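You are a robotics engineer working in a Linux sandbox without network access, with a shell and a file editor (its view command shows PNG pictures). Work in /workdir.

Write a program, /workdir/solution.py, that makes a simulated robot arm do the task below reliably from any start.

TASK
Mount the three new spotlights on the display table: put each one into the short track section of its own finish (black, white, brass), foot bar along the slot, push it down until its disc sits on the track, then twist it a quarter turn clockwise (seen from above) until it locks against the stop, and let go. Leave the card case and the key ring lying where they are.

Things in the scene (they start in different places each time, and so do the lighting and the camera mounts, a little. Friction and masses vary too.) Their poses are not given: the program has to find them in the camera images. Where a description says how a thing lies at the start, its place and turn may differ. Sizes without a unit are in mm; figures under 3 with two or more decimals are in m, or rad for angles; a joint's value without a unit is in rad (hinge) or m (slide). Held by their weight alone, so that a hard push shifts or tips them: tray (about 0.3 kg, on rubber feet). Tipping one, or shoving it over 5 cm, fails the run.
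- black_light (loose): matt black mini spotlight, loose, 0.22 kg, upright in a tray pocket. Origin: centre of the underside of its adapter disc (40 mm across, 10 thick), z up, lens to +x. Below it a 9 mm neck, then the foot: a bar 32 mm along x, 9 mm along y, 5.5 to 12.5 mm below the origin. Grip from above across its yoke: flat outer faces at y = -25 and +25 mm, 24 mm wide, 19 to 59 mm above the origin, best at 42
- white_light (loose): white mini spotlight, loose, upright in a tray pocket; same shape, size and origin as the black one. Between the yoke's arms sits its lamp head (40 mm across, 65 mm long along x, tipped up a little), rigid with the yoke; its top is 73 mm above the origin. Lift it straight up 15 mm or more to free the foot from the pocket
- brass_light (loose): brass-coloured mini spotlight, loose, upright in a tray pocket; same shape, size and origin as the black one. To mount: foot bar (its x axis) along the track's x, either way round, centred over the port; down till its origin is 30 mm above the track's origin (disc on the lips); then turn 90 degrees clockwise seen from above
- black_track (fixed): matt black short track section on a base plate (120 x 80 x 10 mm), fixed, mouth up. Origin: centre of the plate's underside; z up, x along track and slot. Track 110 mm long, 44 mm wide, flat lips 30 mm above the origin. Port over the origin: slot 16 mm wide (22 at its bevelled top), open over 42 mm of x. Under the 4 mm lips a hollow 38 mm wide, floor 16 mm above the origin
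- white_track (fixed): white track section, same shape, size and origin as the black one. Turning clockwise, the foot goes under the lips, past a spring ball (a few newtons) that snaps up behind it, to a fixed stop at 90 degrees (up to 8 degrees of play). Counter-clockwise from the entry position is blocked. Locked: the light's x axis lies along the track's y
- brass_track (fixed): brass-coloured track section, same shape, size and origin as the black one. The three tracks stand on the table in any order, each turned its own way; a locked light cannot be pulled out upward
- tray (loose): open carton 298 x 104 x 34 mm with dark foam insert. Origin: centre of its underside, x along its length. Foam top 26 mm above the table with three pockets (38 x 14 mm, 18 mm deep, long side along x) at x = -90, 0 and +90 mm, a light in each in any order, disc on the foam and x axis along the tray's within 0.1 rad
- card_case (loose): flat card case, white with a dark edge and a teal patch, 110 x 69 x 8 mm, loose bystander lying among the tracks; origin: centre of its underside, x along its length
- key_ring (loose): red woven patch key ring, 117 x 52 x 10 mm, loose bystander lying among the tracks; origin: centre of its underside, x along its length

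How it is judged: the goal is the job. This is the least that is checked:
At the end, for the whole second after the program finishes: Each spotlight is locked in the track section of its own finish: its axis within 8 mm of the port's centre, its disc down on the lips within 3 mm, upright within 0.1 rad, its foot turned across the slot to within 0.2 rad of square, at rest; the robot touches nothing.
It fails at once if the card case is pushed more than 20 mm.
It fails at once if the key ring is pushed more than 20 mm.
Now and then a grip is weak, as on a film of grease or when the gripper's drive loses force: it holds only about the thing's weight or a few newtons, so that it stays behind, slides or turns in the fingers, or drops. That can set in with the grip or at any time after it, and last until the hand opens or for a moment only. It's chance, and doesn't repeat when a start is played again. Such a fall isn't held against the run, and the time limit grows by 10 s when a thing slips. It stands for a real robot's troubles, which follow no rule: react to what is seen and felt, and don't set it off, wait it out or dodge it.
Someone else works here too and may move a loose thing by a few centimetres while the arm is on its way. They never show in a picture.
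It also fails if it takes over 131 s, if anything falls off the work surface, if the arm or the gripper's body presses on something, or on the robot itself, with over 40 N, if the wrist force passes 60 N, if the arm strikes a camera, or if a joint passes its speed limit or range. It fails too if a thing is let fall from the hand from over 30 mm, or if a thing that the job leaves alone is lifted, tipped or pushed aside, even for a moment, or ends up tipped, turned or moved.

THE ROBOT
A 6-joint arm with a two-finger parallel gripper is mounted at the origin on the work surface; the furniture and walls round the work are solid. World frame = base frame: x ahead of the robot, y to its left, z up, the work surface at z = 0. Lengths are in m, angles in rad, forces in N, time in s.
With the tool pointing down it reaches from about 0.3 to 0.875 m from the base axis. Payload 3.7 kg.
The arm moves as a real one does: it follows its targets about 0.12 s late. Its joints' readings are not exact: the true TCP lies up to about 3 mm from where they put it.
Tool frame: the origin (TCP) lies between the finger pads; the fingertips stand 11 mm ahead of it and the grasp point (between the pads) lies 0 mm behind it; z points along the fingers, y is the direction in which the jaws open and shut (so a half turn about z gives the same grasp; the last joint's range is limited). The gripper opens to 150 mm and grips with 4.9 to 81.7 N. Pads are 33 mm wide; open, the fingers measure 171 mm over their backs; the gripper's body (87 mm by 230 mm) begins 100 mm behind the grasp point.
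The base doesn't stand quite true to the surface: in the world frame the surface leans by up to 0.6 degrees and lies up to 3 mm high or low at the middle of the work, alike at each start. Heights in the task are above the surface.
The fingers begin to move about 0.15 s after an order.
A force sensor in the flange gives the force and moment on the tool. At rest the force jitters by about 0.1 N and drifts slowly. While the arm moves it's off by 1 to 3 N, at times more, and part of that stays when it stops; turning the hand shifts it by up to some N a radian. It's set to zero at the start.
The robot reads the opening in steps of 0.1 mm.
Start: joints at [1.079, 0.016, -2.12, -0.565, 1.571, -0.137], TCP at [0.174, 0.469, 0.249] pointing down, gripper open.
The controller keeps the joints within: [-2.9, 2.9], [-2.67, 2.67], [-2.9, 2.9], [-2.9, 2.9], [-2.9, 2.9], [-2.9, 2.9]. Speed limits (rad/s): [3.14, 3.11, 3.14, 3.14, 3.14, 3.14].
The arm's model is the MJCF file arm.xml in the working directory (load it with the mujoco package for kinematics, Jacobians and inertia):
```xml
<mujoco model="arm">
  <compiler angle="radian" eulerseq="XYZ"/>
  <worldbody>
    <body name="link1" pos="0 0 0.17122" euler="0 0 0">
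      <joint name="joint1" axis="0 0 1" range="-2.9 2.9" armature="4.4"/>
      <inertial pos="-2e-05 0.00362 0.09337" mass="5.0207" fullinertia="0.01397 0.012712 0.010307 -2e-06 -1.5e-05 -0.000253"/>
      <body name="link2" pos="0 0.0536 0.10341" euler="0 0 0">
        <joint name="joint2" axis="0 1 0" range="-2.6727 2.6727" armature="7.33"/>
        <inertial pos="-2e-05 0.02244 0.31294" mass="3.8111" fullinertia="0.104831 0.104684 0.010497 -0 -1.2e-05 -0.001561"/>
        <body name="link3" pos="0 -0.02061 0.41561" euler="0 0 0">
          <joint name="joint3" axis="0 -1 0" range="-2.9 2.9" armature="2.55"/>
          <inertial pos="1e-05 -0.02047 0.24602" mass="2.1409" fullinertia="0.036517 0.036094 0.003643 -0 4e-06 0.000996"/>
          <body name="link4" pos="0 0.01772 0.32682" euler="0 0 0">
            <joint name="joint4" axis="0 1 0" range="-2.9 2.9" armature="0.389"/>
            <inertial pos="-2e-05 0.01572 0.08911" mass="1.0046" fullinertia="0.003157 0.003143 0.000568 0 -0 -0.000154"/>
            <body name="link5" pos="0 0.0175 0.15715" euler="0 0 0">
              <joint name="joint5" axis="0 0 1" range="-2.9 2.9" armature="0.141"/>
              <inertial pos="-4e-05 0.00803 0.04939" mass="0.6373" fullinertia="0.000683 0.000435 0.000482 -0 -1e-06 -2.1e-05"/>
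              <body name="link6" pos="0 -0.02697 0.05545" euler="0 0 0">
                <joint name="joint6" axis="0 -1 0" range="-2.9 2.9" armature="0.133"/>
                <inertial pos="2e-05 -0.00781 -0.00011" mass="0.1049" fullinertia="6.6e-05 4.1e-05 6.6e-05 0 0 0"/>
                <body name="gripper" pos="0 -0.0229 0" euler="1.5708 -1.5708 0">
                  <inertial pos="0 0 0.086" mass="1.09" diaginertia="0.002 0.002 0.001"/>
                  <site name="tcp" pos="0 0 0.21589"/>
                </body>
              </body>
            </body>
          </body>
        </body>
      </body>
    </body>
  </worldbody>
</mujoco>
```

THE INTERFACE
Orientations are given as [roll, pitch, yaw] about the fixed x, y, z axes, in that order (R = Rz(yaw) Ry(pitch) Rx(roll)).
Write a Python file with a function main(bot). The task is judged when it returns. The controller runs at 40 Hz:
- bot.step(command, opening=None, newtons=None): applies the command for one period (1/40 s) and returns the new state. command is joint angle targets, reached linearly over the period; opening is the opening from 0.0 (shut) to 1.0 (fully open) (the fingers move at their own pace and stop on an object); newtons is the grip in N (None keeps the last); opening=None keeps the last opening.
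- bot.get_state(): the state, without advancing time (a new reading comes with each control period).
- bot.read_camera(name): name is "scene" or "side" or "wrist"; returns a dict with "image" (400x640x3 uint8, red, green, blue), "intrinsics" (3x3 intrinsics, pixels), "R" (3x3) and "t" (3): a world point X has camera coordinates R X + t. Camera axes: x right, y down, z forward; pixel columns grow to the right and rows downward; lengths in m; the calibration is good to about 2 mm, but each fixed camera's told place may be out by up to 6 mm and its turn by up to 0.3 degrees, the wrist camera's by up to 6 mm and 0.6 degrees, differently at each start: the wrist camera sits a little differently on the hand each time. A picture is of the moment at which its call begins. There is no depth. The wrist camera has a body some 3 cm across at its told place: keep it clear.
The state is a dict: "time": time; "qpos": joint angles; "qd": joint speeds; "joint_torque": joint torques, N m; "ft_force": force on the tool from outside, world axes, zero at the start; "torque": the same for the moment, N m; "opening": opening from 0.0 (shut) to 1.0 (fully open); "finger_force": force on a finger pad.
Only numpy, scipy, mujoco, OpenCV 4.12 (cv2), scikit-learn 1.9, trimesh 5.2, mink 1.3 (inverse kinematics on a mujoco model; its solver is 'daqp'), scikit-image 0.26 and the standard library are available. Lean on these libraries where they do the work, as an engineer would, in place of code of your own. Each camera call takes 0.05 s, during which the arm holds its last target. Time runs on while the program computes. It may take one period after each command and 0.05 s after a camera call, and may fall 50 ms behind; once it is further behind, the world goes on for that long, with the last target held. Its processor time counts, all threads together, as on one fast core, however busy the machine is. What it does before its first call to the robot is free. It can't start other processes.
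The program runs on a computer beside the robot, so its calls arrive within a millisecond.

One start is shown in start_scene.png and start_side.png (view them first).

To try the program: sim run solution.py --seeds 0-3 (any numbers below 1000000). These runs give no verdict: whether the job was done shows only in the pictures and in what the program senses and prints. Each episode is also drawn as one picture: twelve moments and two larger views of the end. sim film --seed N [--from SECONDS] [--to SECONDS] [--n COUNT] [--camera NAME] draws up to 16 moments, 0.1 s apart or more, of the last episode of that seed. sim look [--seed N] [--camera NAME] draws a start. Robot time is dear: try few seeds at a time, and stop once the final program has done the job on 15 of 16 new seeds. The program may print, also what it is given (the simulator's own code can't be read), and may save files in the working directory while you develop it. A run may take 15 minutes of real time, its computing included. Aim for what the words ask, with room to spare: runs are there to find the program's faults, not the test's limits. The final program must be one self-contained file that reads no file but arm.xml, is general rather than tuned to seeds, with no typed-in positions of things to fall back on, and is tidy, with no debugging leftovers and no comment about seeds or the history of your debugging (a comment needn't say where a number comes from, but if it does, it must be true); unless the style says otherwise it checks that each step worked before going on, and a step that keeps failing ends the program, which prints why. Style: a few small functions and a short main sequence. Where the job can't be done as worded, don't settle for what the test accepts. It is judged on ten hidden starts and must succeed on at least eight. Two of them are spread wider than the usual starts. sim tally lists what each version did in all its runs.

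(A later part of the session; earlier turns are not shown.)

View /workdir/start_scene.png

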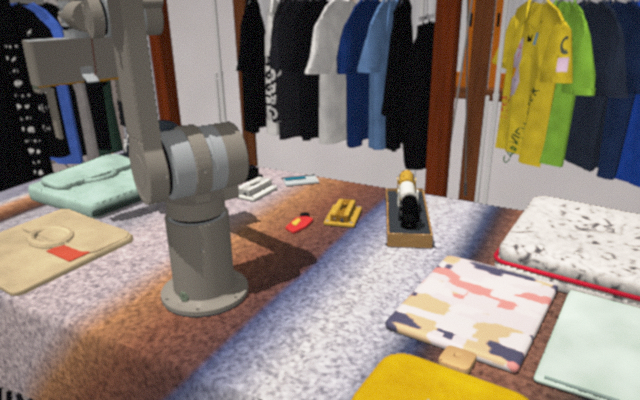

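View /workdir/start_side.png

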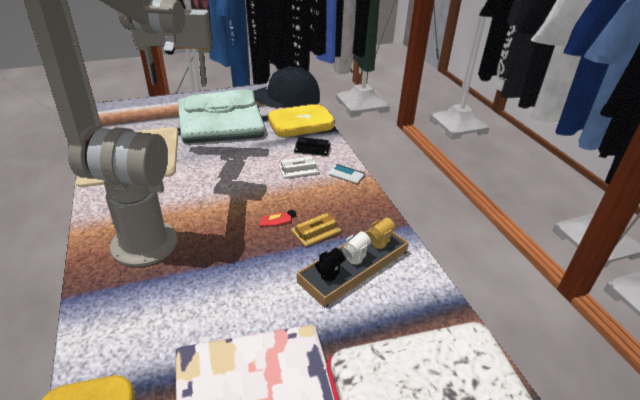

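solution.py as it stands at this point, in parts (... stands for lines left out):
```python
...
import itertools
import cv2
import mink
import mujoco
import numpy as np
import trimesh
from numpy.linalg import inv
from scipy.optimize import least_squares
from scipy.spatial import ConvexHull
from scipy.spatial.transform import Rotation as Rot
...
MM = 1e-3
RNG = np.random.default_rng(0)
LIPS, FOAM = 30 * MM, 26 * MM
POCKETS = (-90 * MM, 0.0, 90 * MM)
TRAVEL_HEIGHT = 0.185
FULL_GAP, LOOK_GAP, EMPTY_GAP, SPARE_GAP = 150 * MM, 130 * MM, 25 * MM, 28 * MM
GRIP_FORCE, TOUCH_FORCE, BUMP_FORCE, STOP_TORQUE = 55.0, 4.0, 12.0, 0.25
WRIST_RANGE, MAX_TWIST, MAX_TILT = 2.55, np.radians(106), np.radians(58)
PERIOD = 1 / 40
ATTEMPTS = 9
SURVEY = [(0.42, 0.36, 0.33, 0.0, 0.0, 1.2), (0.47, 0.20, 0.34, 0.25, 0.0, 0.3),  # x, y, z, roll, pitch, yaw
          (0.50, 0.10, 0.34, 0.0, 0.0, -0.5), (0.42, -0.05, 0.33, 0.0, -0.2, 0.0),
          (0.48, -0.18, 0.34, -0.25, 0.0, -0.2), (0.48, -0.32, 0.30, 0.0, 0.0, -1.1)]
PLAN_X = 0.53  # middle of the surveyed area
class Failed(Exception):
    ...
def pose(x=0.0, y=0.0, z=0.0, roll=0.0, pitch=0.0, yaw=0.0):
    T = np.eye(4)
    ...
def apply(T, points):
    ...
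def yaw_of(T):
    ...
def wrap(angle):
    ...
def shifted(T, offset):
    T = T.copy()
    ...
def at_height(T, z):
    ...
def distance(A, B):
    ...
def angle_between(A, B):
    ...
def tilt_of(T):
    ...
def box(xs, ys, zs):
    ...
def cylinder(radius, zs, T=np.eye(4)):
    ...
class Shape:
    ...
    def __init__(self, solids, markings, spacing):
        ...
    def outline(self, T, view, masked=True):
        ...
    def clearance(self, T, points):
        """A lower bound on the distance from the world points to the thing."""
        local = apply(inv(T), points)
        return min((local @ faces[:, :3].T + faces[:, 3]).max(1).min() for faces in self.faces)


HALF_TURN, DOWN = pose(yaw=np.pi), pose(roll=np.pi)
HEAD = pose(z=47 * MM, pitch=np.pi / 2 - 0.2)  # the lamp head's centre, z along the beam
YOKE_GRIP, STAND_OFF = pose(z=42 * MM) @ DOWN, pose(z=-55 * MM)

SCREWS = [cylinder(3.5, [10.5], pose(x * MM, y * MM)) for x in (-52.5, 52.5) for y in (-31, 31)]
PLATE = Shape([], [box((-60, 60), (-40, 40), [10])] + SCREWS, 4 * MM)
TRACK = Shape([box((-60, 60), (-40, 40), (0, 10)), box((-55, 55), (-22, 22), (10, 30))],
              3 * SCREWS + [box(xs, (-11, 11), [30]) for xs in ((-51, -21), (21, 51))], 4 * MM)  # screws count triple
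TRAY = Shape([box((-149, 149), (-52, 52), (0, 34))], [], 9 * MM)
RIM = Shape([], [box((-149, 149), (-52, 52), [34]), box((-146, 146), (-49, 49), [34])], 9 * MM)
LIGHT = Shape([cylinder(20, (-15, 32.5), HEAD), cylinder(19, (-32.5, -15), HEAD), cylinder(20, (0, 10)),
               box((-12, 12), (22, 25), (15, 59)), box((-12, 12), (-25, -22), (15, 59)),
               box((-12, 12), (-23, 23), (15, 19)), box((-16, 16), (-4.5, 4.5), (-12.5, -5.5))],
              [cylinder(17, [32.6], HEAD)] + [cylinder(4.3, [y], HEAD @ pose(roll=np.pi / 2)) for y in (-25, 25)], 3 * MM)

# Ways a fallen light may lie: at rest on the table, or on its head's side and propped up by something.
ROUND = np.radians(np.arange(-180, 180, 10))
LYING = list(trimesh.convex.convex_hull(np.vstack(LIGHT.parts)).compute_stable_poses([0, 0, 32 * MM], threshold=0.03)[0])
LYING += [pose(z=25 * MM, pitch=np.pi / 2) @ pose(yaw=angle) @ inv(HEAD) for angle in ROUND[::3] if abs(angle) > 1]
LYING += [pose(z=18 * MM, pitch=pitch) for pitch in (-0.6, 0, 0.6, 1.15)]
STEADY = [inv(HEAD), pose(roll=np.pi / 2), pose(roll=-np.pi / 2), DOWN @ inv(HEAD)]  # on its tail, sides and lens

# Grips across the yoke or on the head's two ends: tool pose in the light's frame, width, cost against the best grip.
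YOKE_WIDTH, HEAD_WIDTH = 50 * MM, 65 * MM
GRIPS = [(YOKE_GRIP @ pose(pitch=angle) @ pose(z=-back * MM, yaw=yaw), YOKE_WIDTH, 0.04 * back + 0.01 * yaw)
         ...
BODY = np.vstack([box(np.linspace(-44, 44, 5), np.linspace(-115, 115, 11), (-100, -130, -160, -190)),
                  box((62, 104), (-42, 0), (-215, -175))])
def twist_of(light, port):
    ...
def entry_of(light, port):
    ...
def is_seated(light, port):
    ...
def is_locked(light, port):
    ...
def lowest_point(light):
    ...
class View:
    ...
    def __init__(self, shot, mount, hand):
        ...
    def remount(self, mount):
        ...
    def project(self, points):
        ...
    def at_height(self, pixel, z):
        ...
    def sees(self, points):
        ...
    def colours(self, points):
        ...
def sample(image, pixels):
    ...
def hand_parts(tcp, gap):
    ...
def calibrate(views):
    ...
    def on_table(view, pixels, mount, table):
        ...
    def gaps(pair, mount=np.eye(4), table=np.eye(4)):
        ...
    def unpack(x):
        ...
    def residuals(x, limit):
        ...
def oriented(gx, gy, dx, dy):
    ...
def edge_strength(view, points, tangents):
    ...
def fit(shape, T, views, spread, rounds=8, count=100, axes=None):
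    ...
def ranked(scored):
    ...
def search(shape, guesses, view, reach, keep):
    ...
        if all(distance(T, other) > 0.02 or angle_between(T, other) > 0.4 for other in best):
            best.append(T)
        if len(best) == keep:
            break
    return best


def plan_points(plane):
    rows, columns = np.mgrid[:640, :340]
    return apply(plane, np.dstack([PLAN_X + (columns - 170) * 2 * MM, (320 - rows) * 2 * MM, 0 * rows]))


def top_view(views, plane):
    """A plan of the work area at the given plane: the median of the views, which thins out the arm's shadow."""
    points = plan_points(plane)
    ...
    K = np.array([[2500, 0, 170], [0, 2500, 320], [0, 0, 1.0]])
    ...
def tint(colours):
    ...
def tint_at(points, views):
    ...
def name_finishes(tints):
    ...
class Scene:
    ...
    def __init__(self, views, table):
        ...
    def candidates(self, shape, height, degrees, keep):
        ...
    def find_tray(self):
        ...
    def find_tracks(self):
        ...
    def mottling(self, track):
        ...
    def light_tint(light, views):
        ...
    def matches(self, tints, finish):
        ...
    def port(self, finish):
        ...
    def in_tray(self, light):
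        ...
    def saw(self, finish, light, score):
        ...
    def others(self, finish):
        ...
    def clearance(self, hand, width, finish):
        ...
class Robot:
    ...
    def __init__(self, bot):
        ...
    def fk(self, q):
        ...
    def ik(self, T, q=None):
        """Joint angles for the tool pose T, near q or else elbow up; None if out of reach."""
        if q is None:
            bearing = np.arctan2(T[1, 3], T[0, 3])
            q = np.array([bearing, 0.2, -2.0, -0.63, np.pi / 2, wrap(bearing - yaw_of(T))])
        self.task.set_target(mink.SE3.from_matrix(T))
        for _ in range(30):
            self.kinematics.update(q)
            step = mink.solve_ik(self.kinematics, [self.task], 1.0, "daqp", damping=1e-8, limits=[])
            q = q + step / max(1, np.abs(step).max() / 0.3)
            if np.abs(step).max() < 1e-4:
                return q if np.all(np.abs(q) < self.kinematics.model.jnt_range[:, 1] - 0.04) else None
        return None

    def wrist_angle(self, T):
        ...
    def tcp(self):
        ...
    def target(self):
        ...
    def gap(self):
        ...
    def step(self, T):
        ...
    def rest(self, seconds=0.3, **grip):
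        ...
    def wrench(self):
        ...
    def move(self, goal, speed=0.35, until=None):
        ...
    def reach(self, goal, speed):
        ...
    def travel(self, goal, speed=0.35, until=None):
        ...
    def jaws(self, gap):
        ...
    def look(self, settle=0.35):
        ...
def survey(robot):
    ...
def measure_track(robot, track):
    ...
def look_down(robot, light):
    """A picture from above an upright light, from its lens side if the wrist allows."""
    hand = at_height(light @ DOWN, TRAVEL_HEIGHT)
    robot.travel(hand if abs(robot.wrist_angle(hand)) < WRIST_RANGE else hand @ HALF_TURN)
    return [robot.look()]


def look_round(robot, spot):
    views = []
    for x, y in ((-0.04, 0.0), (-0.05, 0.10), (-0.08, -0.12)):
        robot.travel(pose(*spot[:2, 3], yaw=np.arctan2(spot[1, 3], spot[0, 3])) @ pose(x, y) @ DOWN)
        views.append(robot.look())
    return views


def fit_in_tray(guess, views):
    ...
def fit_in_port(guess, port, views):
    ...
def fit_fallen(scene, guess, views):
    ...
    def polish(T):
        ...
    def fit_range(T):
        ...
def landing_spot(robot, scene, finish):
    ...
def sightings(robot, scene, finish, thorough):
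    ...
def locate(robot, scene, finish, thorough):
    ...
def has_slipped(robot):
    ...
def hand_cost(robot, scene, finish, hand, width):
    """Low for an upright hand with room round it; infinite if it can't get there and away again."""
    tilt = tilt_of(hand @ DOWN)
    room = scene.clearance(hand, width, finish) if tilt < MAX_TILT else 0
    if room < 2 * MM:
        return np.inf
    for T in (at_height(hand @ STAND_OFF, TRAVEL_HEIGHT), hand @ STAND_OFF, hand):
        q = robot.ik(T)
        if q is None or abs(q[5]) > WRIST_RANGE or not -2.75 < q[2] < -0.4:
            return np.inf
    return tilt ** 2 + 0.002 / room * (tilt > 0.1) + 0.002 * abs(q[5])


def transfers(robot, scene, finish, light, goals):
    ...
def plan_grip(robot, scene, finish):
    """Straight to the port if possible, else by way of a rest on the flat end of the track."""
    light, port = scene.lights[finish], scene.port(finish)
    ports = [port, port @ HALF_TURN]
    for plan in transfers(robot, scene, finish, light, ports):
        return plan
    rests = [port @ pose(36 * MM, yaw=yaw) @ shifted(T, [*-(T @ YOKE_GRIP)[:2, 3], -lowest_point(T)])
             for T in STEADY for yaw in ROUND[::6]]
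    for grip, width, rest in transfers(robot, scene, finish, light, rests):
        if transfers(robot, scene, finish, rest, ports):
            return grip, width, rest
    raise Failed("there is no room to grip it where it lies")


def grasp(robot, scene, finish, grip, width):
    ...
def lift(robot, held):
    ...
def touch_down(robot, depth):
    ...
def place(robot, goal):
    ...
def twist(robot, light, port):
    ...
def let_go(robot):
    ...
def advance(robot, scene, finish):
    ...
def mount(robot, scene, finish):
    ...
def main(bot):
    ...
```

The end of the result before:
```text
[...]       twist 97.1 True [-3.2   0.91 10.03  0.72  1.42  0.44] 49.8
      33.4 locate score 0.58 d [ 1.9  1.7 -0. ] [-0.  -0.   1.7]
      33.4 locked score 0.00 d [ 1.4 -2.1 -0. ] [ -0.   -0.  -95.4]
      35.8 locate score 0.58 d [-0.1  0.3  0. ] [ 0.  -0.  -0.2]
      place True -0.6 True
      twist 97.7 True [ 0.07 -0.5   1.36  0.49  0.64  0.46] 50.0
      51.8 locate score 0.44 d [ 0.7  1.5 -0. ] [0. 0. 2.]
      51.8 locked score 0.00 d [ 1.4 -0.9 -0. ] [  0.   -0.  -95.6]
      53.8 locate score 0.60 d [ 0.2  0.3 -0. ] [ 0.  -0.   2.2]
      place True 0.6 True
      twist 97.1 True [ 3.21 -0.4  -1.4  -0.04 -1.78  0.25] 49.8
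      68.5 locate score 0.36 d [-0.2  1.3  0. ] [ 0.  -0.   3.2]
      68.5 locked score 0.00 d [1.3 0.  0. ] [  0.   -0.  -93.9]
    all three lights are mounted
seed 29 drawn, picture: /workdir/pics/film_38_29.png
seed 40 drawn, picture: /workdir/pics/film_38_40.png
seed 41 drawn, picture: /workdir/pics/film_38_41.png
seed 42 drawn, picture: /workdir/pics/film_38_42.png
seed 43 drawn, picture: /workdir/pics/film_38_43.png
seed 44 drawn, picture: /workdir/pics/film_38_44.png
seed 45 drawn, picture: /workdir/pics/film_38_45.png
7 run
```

```bash
cd /workdir; python - <<'E'
exec(open('dev/ed.py').read())
rep(" or not -2.75 < q[2] < -0.4:"," or q[2] > -0.3:  # the last: elbow nearly straight")
rep("[:, 1] - 0.04)","[:, 1] - 0.02)")
rep("[cylinder(17, [32.6], HEAD)] + [cylinder(4.3, [y], HEAD @ pose(roll=np.pi / 2)) for y in (-25, 25)], 3 * MM)","[LENS] + PIVOTS, 3 * MM)")
rep("LIGHT = Shape(","LENS, PIVOTS = cylinder(17, [32.6], HEAD), [cylinder(4.3, [y], HEAD @ pose(roll=np.pi / 2)) for y in (-25, 25)]\nLIGHT = Shape(")
rep("LYING = list(trimesh.convex.convex_hull(np.vstack(LIGHT.parts)).compute","HULL = trimesh.convex.convex_hull(np.vstack(LIGHT.parts))\nLYING = list(HULL.compute")
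rep('''    for plan in transfers(robot, scene, finish, light, ports):
        return plan
''','''    direct = transfers(robot, scene, finish, light, ports)
    if direct:
        return direct[0]
''')
rep('''def look_round(robot, spot):
''','''def look_round(robot, spot):
    """Three pictures of a spot from different places, which together give heights."""
''')
rep('''def plan_points(plane):
''','''def plan_points(plane):
    """A 2 mm grid over the work area."""
''')
save()
E
grep -v "#DBG" dev/work.py > solution.py; awk 'length>120{print FILENAME": "FNR}' solution.py; grep -n -i "dbg\|seed\|pickle\|open(" solution.py
dev/py "
for z in (.066,.135,.185):
  print(z,[r for r in np.arange(.24,.92,.02).round(2).tolist() if all(RB.ik(pose(r*np.cos(b),r*np.sin(b),z,yaw=b+y)@DOWN) is not None for b in (-.9,0,.9) for y in (-2,0,2))])"
sim run solution.py --seeds 1000-1007
```

```text
0.066 [0.34, 0.36, 0.38, 0.4, 0.42, 0.44, 0.46, 0.48, 0.5, 0.52, 0.54, 0.56, 0.58, 0.6, 0.62, 0.64, 0.66, 0.68, 0.7, 0.72, 0.74, 0.76, 0.78, 0.8, 0.82, 0.84, 0.86, 0.88, 0.9]
0.135 [0.26, 0.28, 0.3, 0.32, 0.34, 0.36, 0.38, 0.4, 0.42, 0.44, 0.46, 0.48, 0.5, 0.52, 0.54, 0.56, 0.58, 0.6, 0.62, 0.64, 0.66, 0.68, 0.7, 0.72, 0.74, 0.76, 0.78, 0.8, 0.82, 0.84, 0.86, 0.88, 0.9]
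0.185 [0.24, 0.26, 0.28, 0.3, 0.32, 0.34, 0.36, 0.38, 0.4, 0.42, 0.44, 0.46, 0.48, 0.5, 0.52, 0.54, 0.56, 0.58, 0.6, 0.62, 0.64, 0.66, 0.68, 0.7, 0.72, 0.74, 0.76, 0.78, 0.8, 0.82, 0.84, 0.86, 0.88, 0.9]
seed 1000: ran (68.91 s, 2.91 s of it while the program computed)
  peaks (forces smoothed over 0.04 s; joint_speed as a share of its limit): {'wrist_N': 9.41, 'joint_speed': 0.59}
  printed:
    white light: locked
    brass light: locked
    black light: locked
    all three lights are mounted
seed 1001: ran (69.62 s, 2.87 s of it while the program computed)
  peaks (forces smoothed over 0.04 s; joint_speed as a share of its limit): {'wrist_N': 7.18, 'joint_speed': 0.6}
  printed:
    white light: locked
    brass light: locked
    black light: locked
    all three lights are mounted
seed 1002: ran (68.05 s, 2.92 s of it while the program computed)
  peaks (forces smoothed over 0.04 s; joint_speed as a share of its limit): {'wrist_N': 8.68, 'joint_speed': 0.58}
  printed:
    black light: locked
    white light: locked
    brass light: locked
    all three lights are mounted
seed 1003: ran (69.05 s, 2.77 s of it while the program computed)
  peaks (forces smoothed over 0.04 s; joint_speed as a share of its limit): {'wrist_N': 9.26, 'joint_speed': 0.58}
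  printed:
    brass light: locked
    white light: locked
    black light: locked
    all three lights are mounted
seed 1004: ran (70.49 s, 2.84 s of it while the program computed)
  peaks (forces smoothed over 0.04 s; joint_speed as a share of its limit): {'wrist_N': 12.94, 'joint_speed': 0.57}
  printed:
    brass light: locked
    black light: locked
    white light: locked
    all three lights are mounted
seed 1005: ran (70.26 s, 3.01 s of it while the program computed)
  peaks (forces smoothed over 0.04 s; joint_speed as a share of its limit): {'wrist_N': 9.89, 'joint_speed': 0.58}
  printed:
    white light: locked
    black light: locked
    brass light: locked
    all three lights are mounted
seed 1006: ran (70.34 s, 2.82 s of it while the program computed)
  peaks (forces smoothed over 0.04 s; joint_speed as a share of its limit): {'wrist_N': 10.61, 'joint_speed': 0.57}
  printed:
    white light: locked
    black light: locked
    brass light: locked
    all three lights are mounted
seed 1007: ran (67.49 s, 2.87 s of it while the program computed)
  peaks (forces smoothed over 0.04 s; joint_speed as a share of its limit): {'wrist_N': 12.82, 'joint_speed': 0.59}
  printed:
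    brass light: locked
    black light: locked
    white light: locked
    all three lights are mounted
seed 1000 drawn, picture: /workdir/pics/film_46_1000.png
seed 1001 drawn, picture: /workdir/pics/film_46_1001.png
seed 1002 drawn, picture: /workdir/pics/film_46_1002.png
seed 1003 drawn, picture: /workdir/pics/film_46_1003.png
seed 1004 drawn, picture: /workdir/pics/film_46_1004.png
seed 1005 drawn, picture: /workdir/pics/film_46_1005.png
seed 1006 drawn, picture: /workdir/pics/film_46_1006.png
seed 1007 drawn, picture: /workdir/pics/film_46_1007.png
8 run
```

```bash
cd /workdir; sim run solution.py --seeds 1008-1015 | grep -v "light: locked\|printed"; python -c "
import cv2,glob,numpy as np
I=[]
for s in range(1000,1016):
    im=cv2.imread(glob.glob(f'pics/film_*_{s}.png')[0])[745:1065,800:1160]; im=cv2.resize(im,None,fx=1.35,fy=1.35,interpolation=cv2.INTER_CUBIC); cv2.putText(im,str(s),(5,25),0,.8,(0,255,0),2); I.append(im)
cv2.imwrite('m.png',np.vstack([np.hstack(I[i:i+4]) for i in range(0,16,4)]))"; sim tally | tail -25
```

View /workdir/m.png

```text
seed 1008: ran (73.88 s, 2.86 s of it while the program computed)
  peaks (forces smoothed over 0.04 s; joint_speed as a share of its limit): {'wrist_N': 8.9, 'joint_speed': 0.58}
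    brass light: poor grip: 50 mm wide, 23 N
    all three lights are mounted
seed 1009: ran (67.49 s, 2.87 s of it while the program computed)
  peaks (forces smoothed over 0.04 s; joint_speed as a share of its limit): {'wrist_N': 8.14, 'joint_speed': 0.58}
    all three lights are mounted
seed 1010: ran (68.88 s, 2.76 s of it while the program computed)
  peaks (forces smoothed over 0.04 s; joint_speed as a share of its limit): {'wrist_N': 14.37, 'joint_speed': 0.57}
    all three lights are mounted
seed 1011: ran (68.58 s, 3.13 s of it while the program computed)
  peaks (forces smoothed over 0.04 s; joint_speed as a share of its limit): {'wrist_N': 14.78, 'joint_speed': 0.56}
    all three lights are mounted
seed 1012: ran (70.0 s, 3.0 s of it while the program computed)
  peaks (forces smoothed over 0.04 s; joint_speed as a share of its limit): {'wrist_N': 10.69, 'joint_speed': 0.58}
    all three lights are mounted
seed 1013: ran (69.93 s, 2.88 s of it while the program computed)
  peaks (forces smoothed over 0.04 s; joint_speed as a share of its limit): {'wrist_N': 8.02, 'joint_speed': 0.6}
    all three lights are mounted
seed 1014: ran (70.3 s, 2.88 s of it while the program computed)
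  peaks (forces smoothed over 0.04 s; joint_speed as a share of its limit): {'wrist_N': 14.18, 'joint_speed': 0.57}
    all three lights are mounted
seed 1015: ran (68.3 s, 2.77 s of it while the program computed)
  peaks (forces smoothed over 0.04 s; joint_speed as a share of its limit): {'wrist_N': 8.67, 'joint_speed': 0.58}
    all three lights are mounted
seed 1008 drawn, picture: /workdir/pics/film_54_1008.png
seed 1009 drawn, picture: /workdir/pics/film_54_1009.png
seed 1010 drawn, picture: /workdir/pics/film_54_1010.png
seed 1011 drawn, picture: /workdir/pics/film_54_1011.png
seed 1012 drawn, picture: /workdir/pics/film_54_1012.png
seed 1013 drawn, picture: /workdir/pics/film_54_1013.png
seed 1014 drawn, picture: /workdir/pics/film_54_1014.png
seed 1015 drawn, picture: /workdir/pics/film_54_1015.png
8 run
version 1, dev/p0.py: 1 runs, on seeds 1; peak wrist force 0 N, highest fall 0 mm, largest shift of a thing to be left alone 0 mm
version 2, dev/p1.py: 4 runs, on seeds 1-4; peak wrist force 3 N, highest fall 0 mm, largest shift of a thing to be left alone 0 mm
version 3, dev/try.py: 3 runs, on seeds 1-3; peak wrist force 13 N, highest fall 0 mm, largest shift of a thing to be left alone 2 mm
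version 4, dev/try.py: 4 runs, on seeds 10-13; peak wrist force 6 N, highest fall 102 mm, largest shift of a thing to be left alone 72 mm
version 5, dev/try.py: 4 runs, on seeds 20-23; peak wrist force 49 N, highest fall 0 mm, largest shift of a thing to be left alone 0 mm
version 6, dev/try.py: 4 runs, on seeds 20-23; peak wrist force 11 N, highest fall 92 mm, largest shift of a thing to be left alone 2 mm
version 7, dev/try.py: 5 runs, on seeds 21-25; peak wrist force 15 N, highest fall 81 mm, largest shift of a thing to be left alone 2 mm
version 8, dev/try.py: 3 runs, on seeds 25-27; peak wrist force 10 N, highest fall 106 mm, largest shift of a thing to be left alone 35 mm
version 9, dev/try.py: 3 runs, on seeds 28-30; peak wrist force 11 N, highest fall 0 mm, largest shift of a thing to be left alone 5 mm
version 10, dev/try.py: 7 runs, on seeds 29,40-45; peak wrist force 13 N, highest fall 0 mm, largest shift of a thing to be left alone 5 mm
version 11, solution.py as it stands: 16 runs, on seeds 1000-1015; peak wrist force 15 N, highest fall 0 mm, largest shift of a thing to be left alone 1 mm
```

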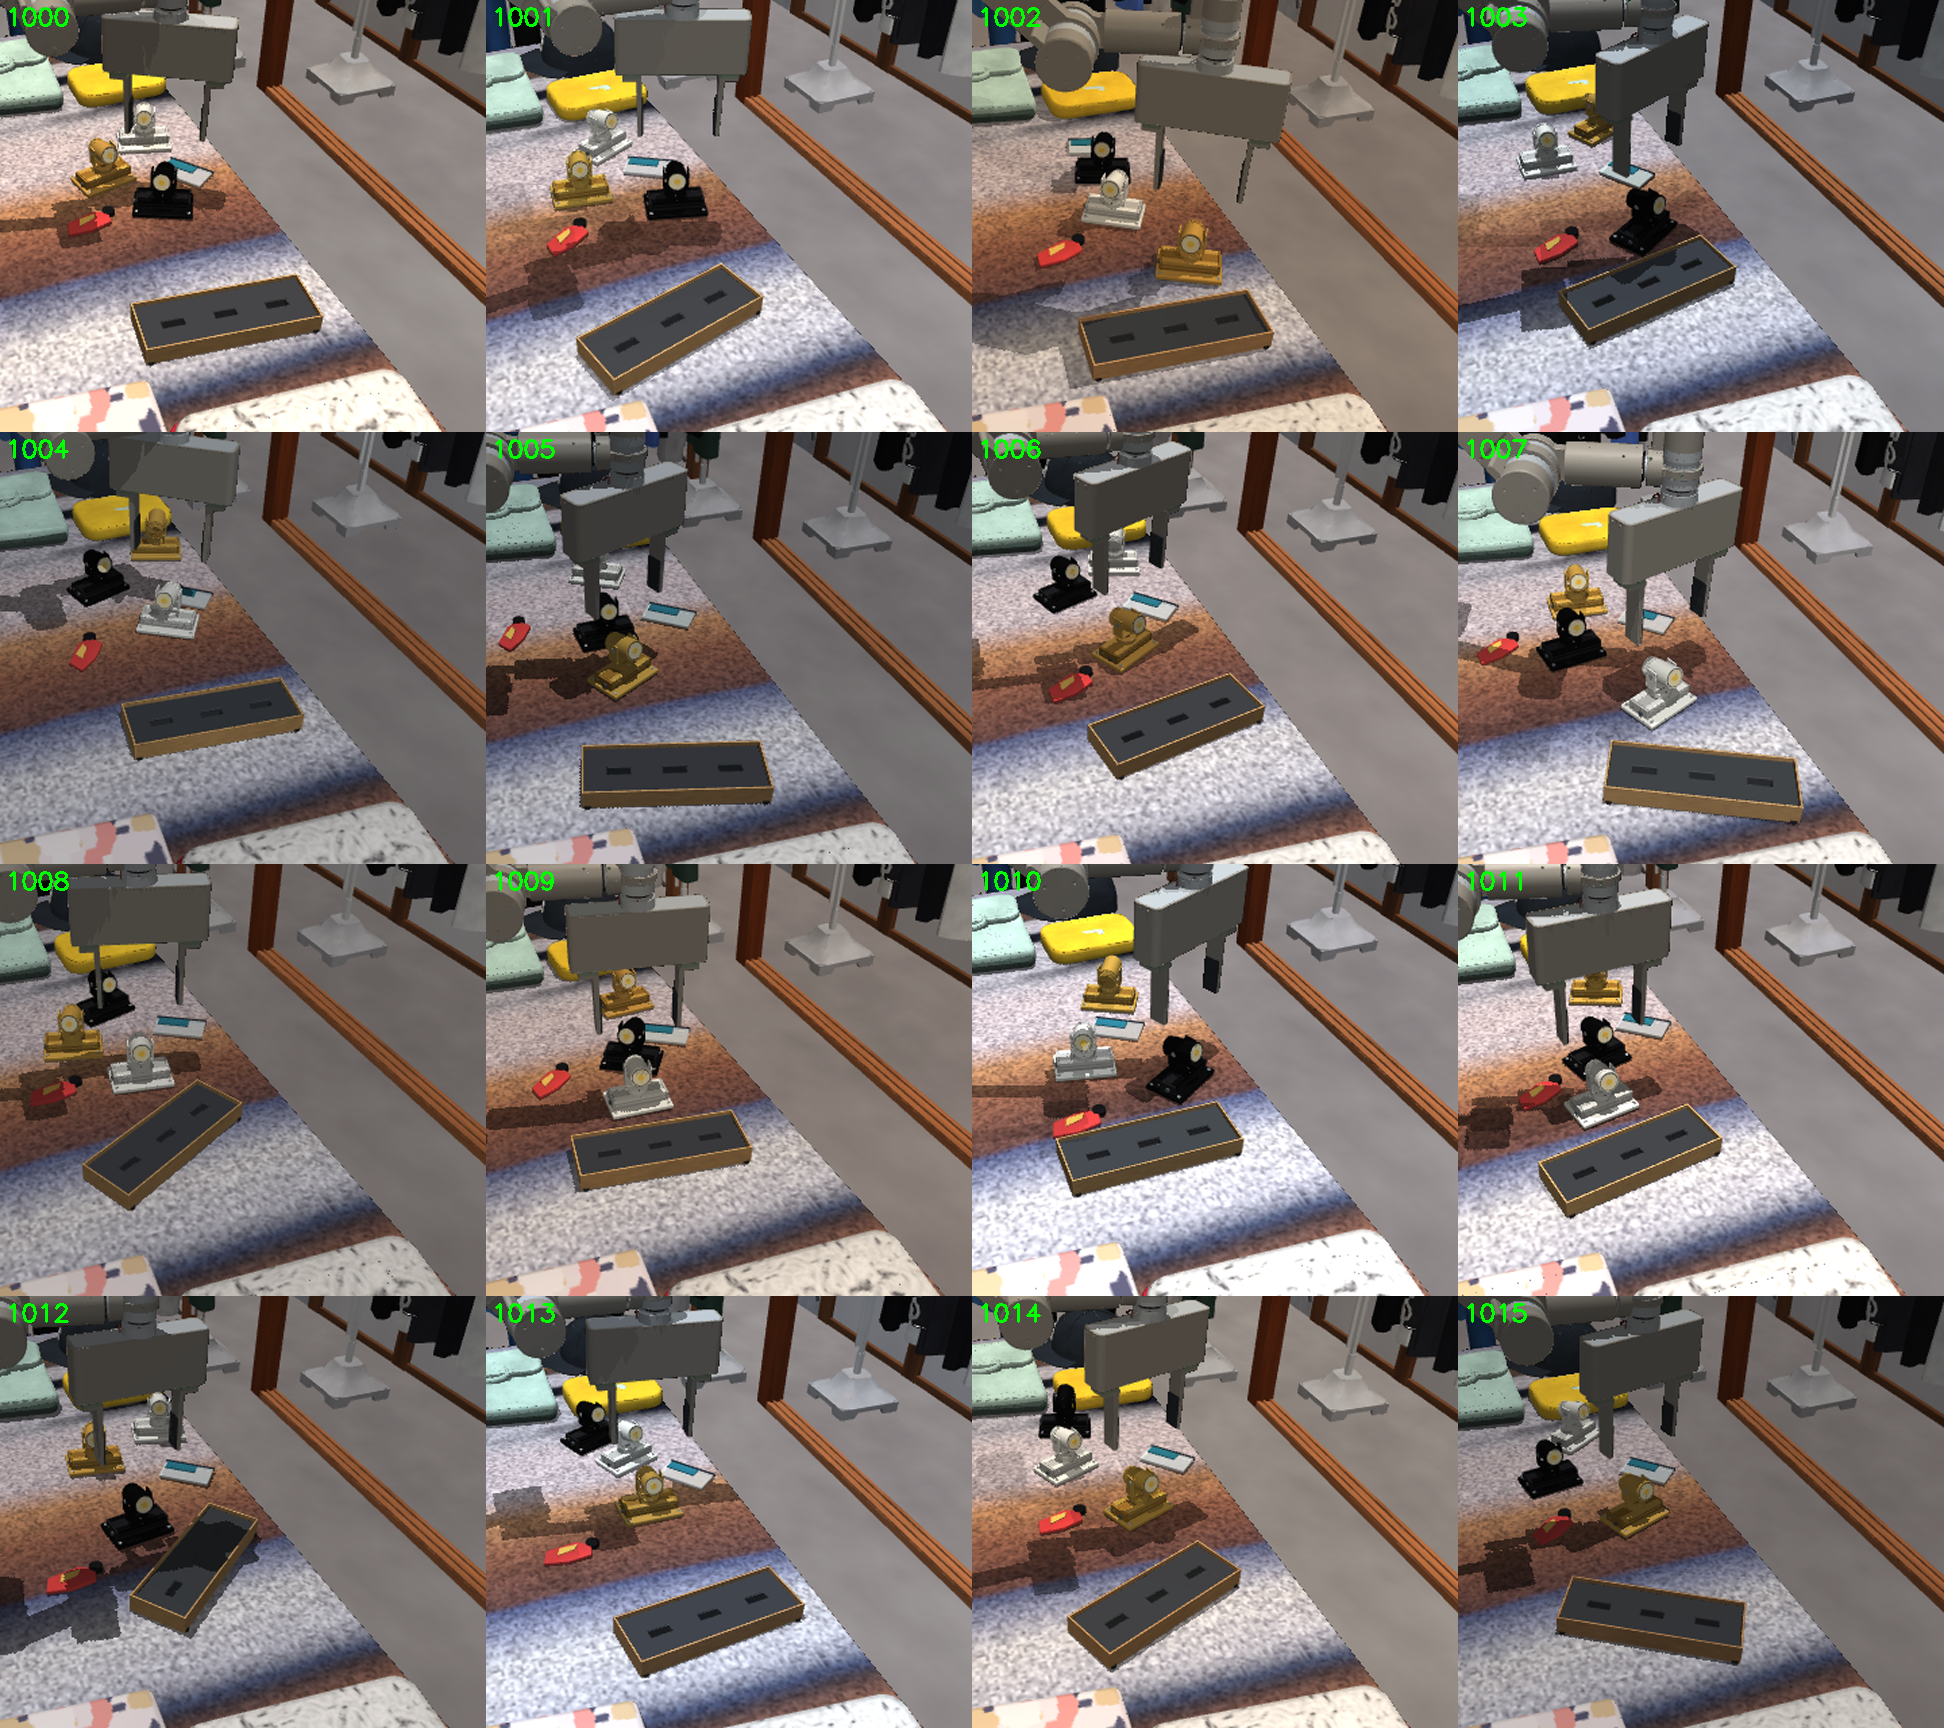

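```bash
cd /workdir; dev/py "
import solution as S
for s,f in ((21,'white'),(22,'white'),(23,'black'),(24,'brass'),(25,'white'),(26,'black'),(27,'white')):
    V,tb=load(s); sc=S.Scene(V[:6],tb); P=pickle.load(open(f'data/s{s}.pkl','rb'))[0]
    p=[p for p in P if 'locate' in p[0] and tilt_of(p[2])>.3][0]
    k=[i for i,v in enumerate(V) if np.array_equal(v.image,p[3])][0]
    r=S.Robot(FB()); it=iter(V[k-3:]); r.look=lambda *a:next(it); r.travel=lambda *a:None
    st=pickle.load(open(f'data/s{s}.pkl','rb'))[2][k-4][1]
    sc.lights[f]=r.fk(st['qpos'])@inv(S.YOKE_GRIP)
    T=S.locate(r,sc,f,False); g=S.plan_grip(r,sc,f)
    print(s,round(float(sc.scores[f]),2),'mm',round(distance(T,p[2])*1e3,1),'deg',np.degrees(angle_between(T,p[2])).round(1),'grip',g[1])
"; sim film --seed 29 --from 0 --to 68 --n 2 --camera side; sim film --seed 29 --from 0 --to 3 --n 2 --camera side
```

```text
21 0.52 mm 1.3 deg 0.9 grip 0.065
22 0.38 mm 0.3 deg 2.5 grip 0.065
23 0.56 mm 0.3 deg 0.2 grip 0.065
24 0.52 mm 0.2 deg 0.7 grip 0.065
25 0.53 mm 0.9 deg 1.6 grip 0.065
26 0.58 mm 0.1 deg 0.4 grip 0.065
27 0.53 mm 0.5 deg 0.2 grip 0.065
picture: /workdir/pics/part_0_29.png
picture: /workdir/pics/part_1_29.png
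```

View /workdir/pics/part_0_29.png

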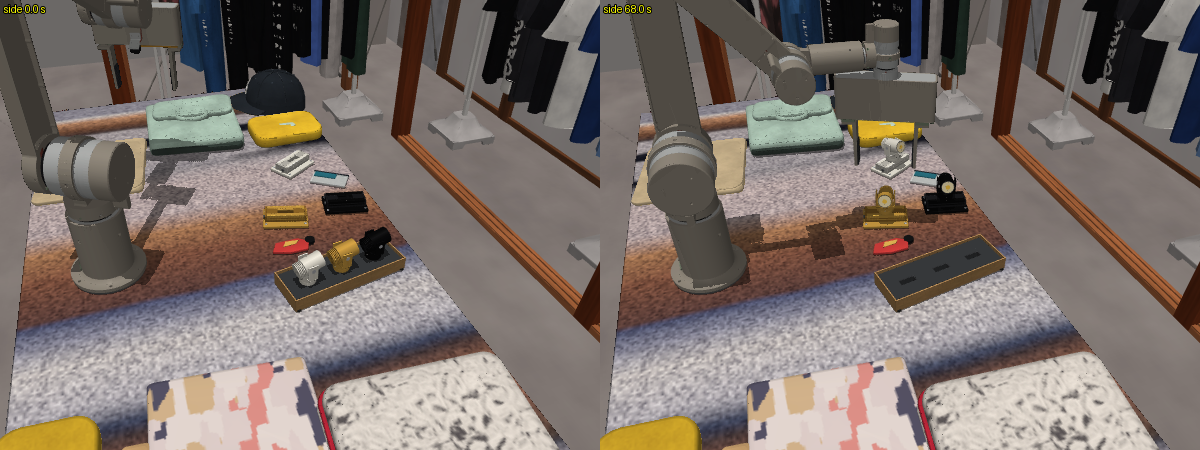

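```bash
cd /workdir; dev/py "
V,tb=load(29); D=pickle.load(open('data/s29.pkl','rb')); pts=plan_points(tb@pose(z=.006))
for v,(c,st) in zip(V,D[2]):
    C=v.colours(pts); m=(C[...,0]>2.3*C[...,1])&(C[...,0]>70)&v.sees(pts)&(abs(pts[...,1]+.05)<.12)
    if m.sum()>450:
        p=pts[m][:,:2]; w,u=np.linalg.eigh(np.cov(p.T)); k=p.mean(0); print(round(st['time'],1),m.sum(),k*1e3,np.degrees(np.arctan(u[1,1]/u[0,1])).round(1))
T=np.array([RB.fk(r['qpos'])[:3,3] for q,r in D[1]]); print('lowest tcp',T[:,2].min(),'closest',np.linalg.norm(T-[*k,0],axis=1).min())"
```

```text
3.7 730 [433.0553 -64.0366] 0.1
4.9 726 [433.3367 -63.9844] -0.8
7.1 781 [433.0027 -64.258 ] 0.1
14.7 679 [436.9596 -63.4639] -5.2
16.5 754 [432.9281 -63.8237] -0.5
17.7 758 [432.8809 -63.7298] -0.3
19.0 772 [432.9163 -63.5562] -0.2
19.6 774 [432.7459 -63.5651] -0.1
20.3 774 [432.7872 -63.5393] -0.2
53.0 747 [432.2141 -63.9424] -0.8
54.3 544 [445.6449 -64.5294] 6.4
54.9 547 [445.526 -64.373] 6.1
55.6 599 [441.9858 -64.0948] 0.6
57.9 749 [432.6301 -64.0521] -0.4
59.5 772 [432.0432 -64.3696] -0.0
66.7 727 [433.156  -63.9349] -0.4
lowest tcp 0.0644516324222783 closest 0.13783218903053485
```

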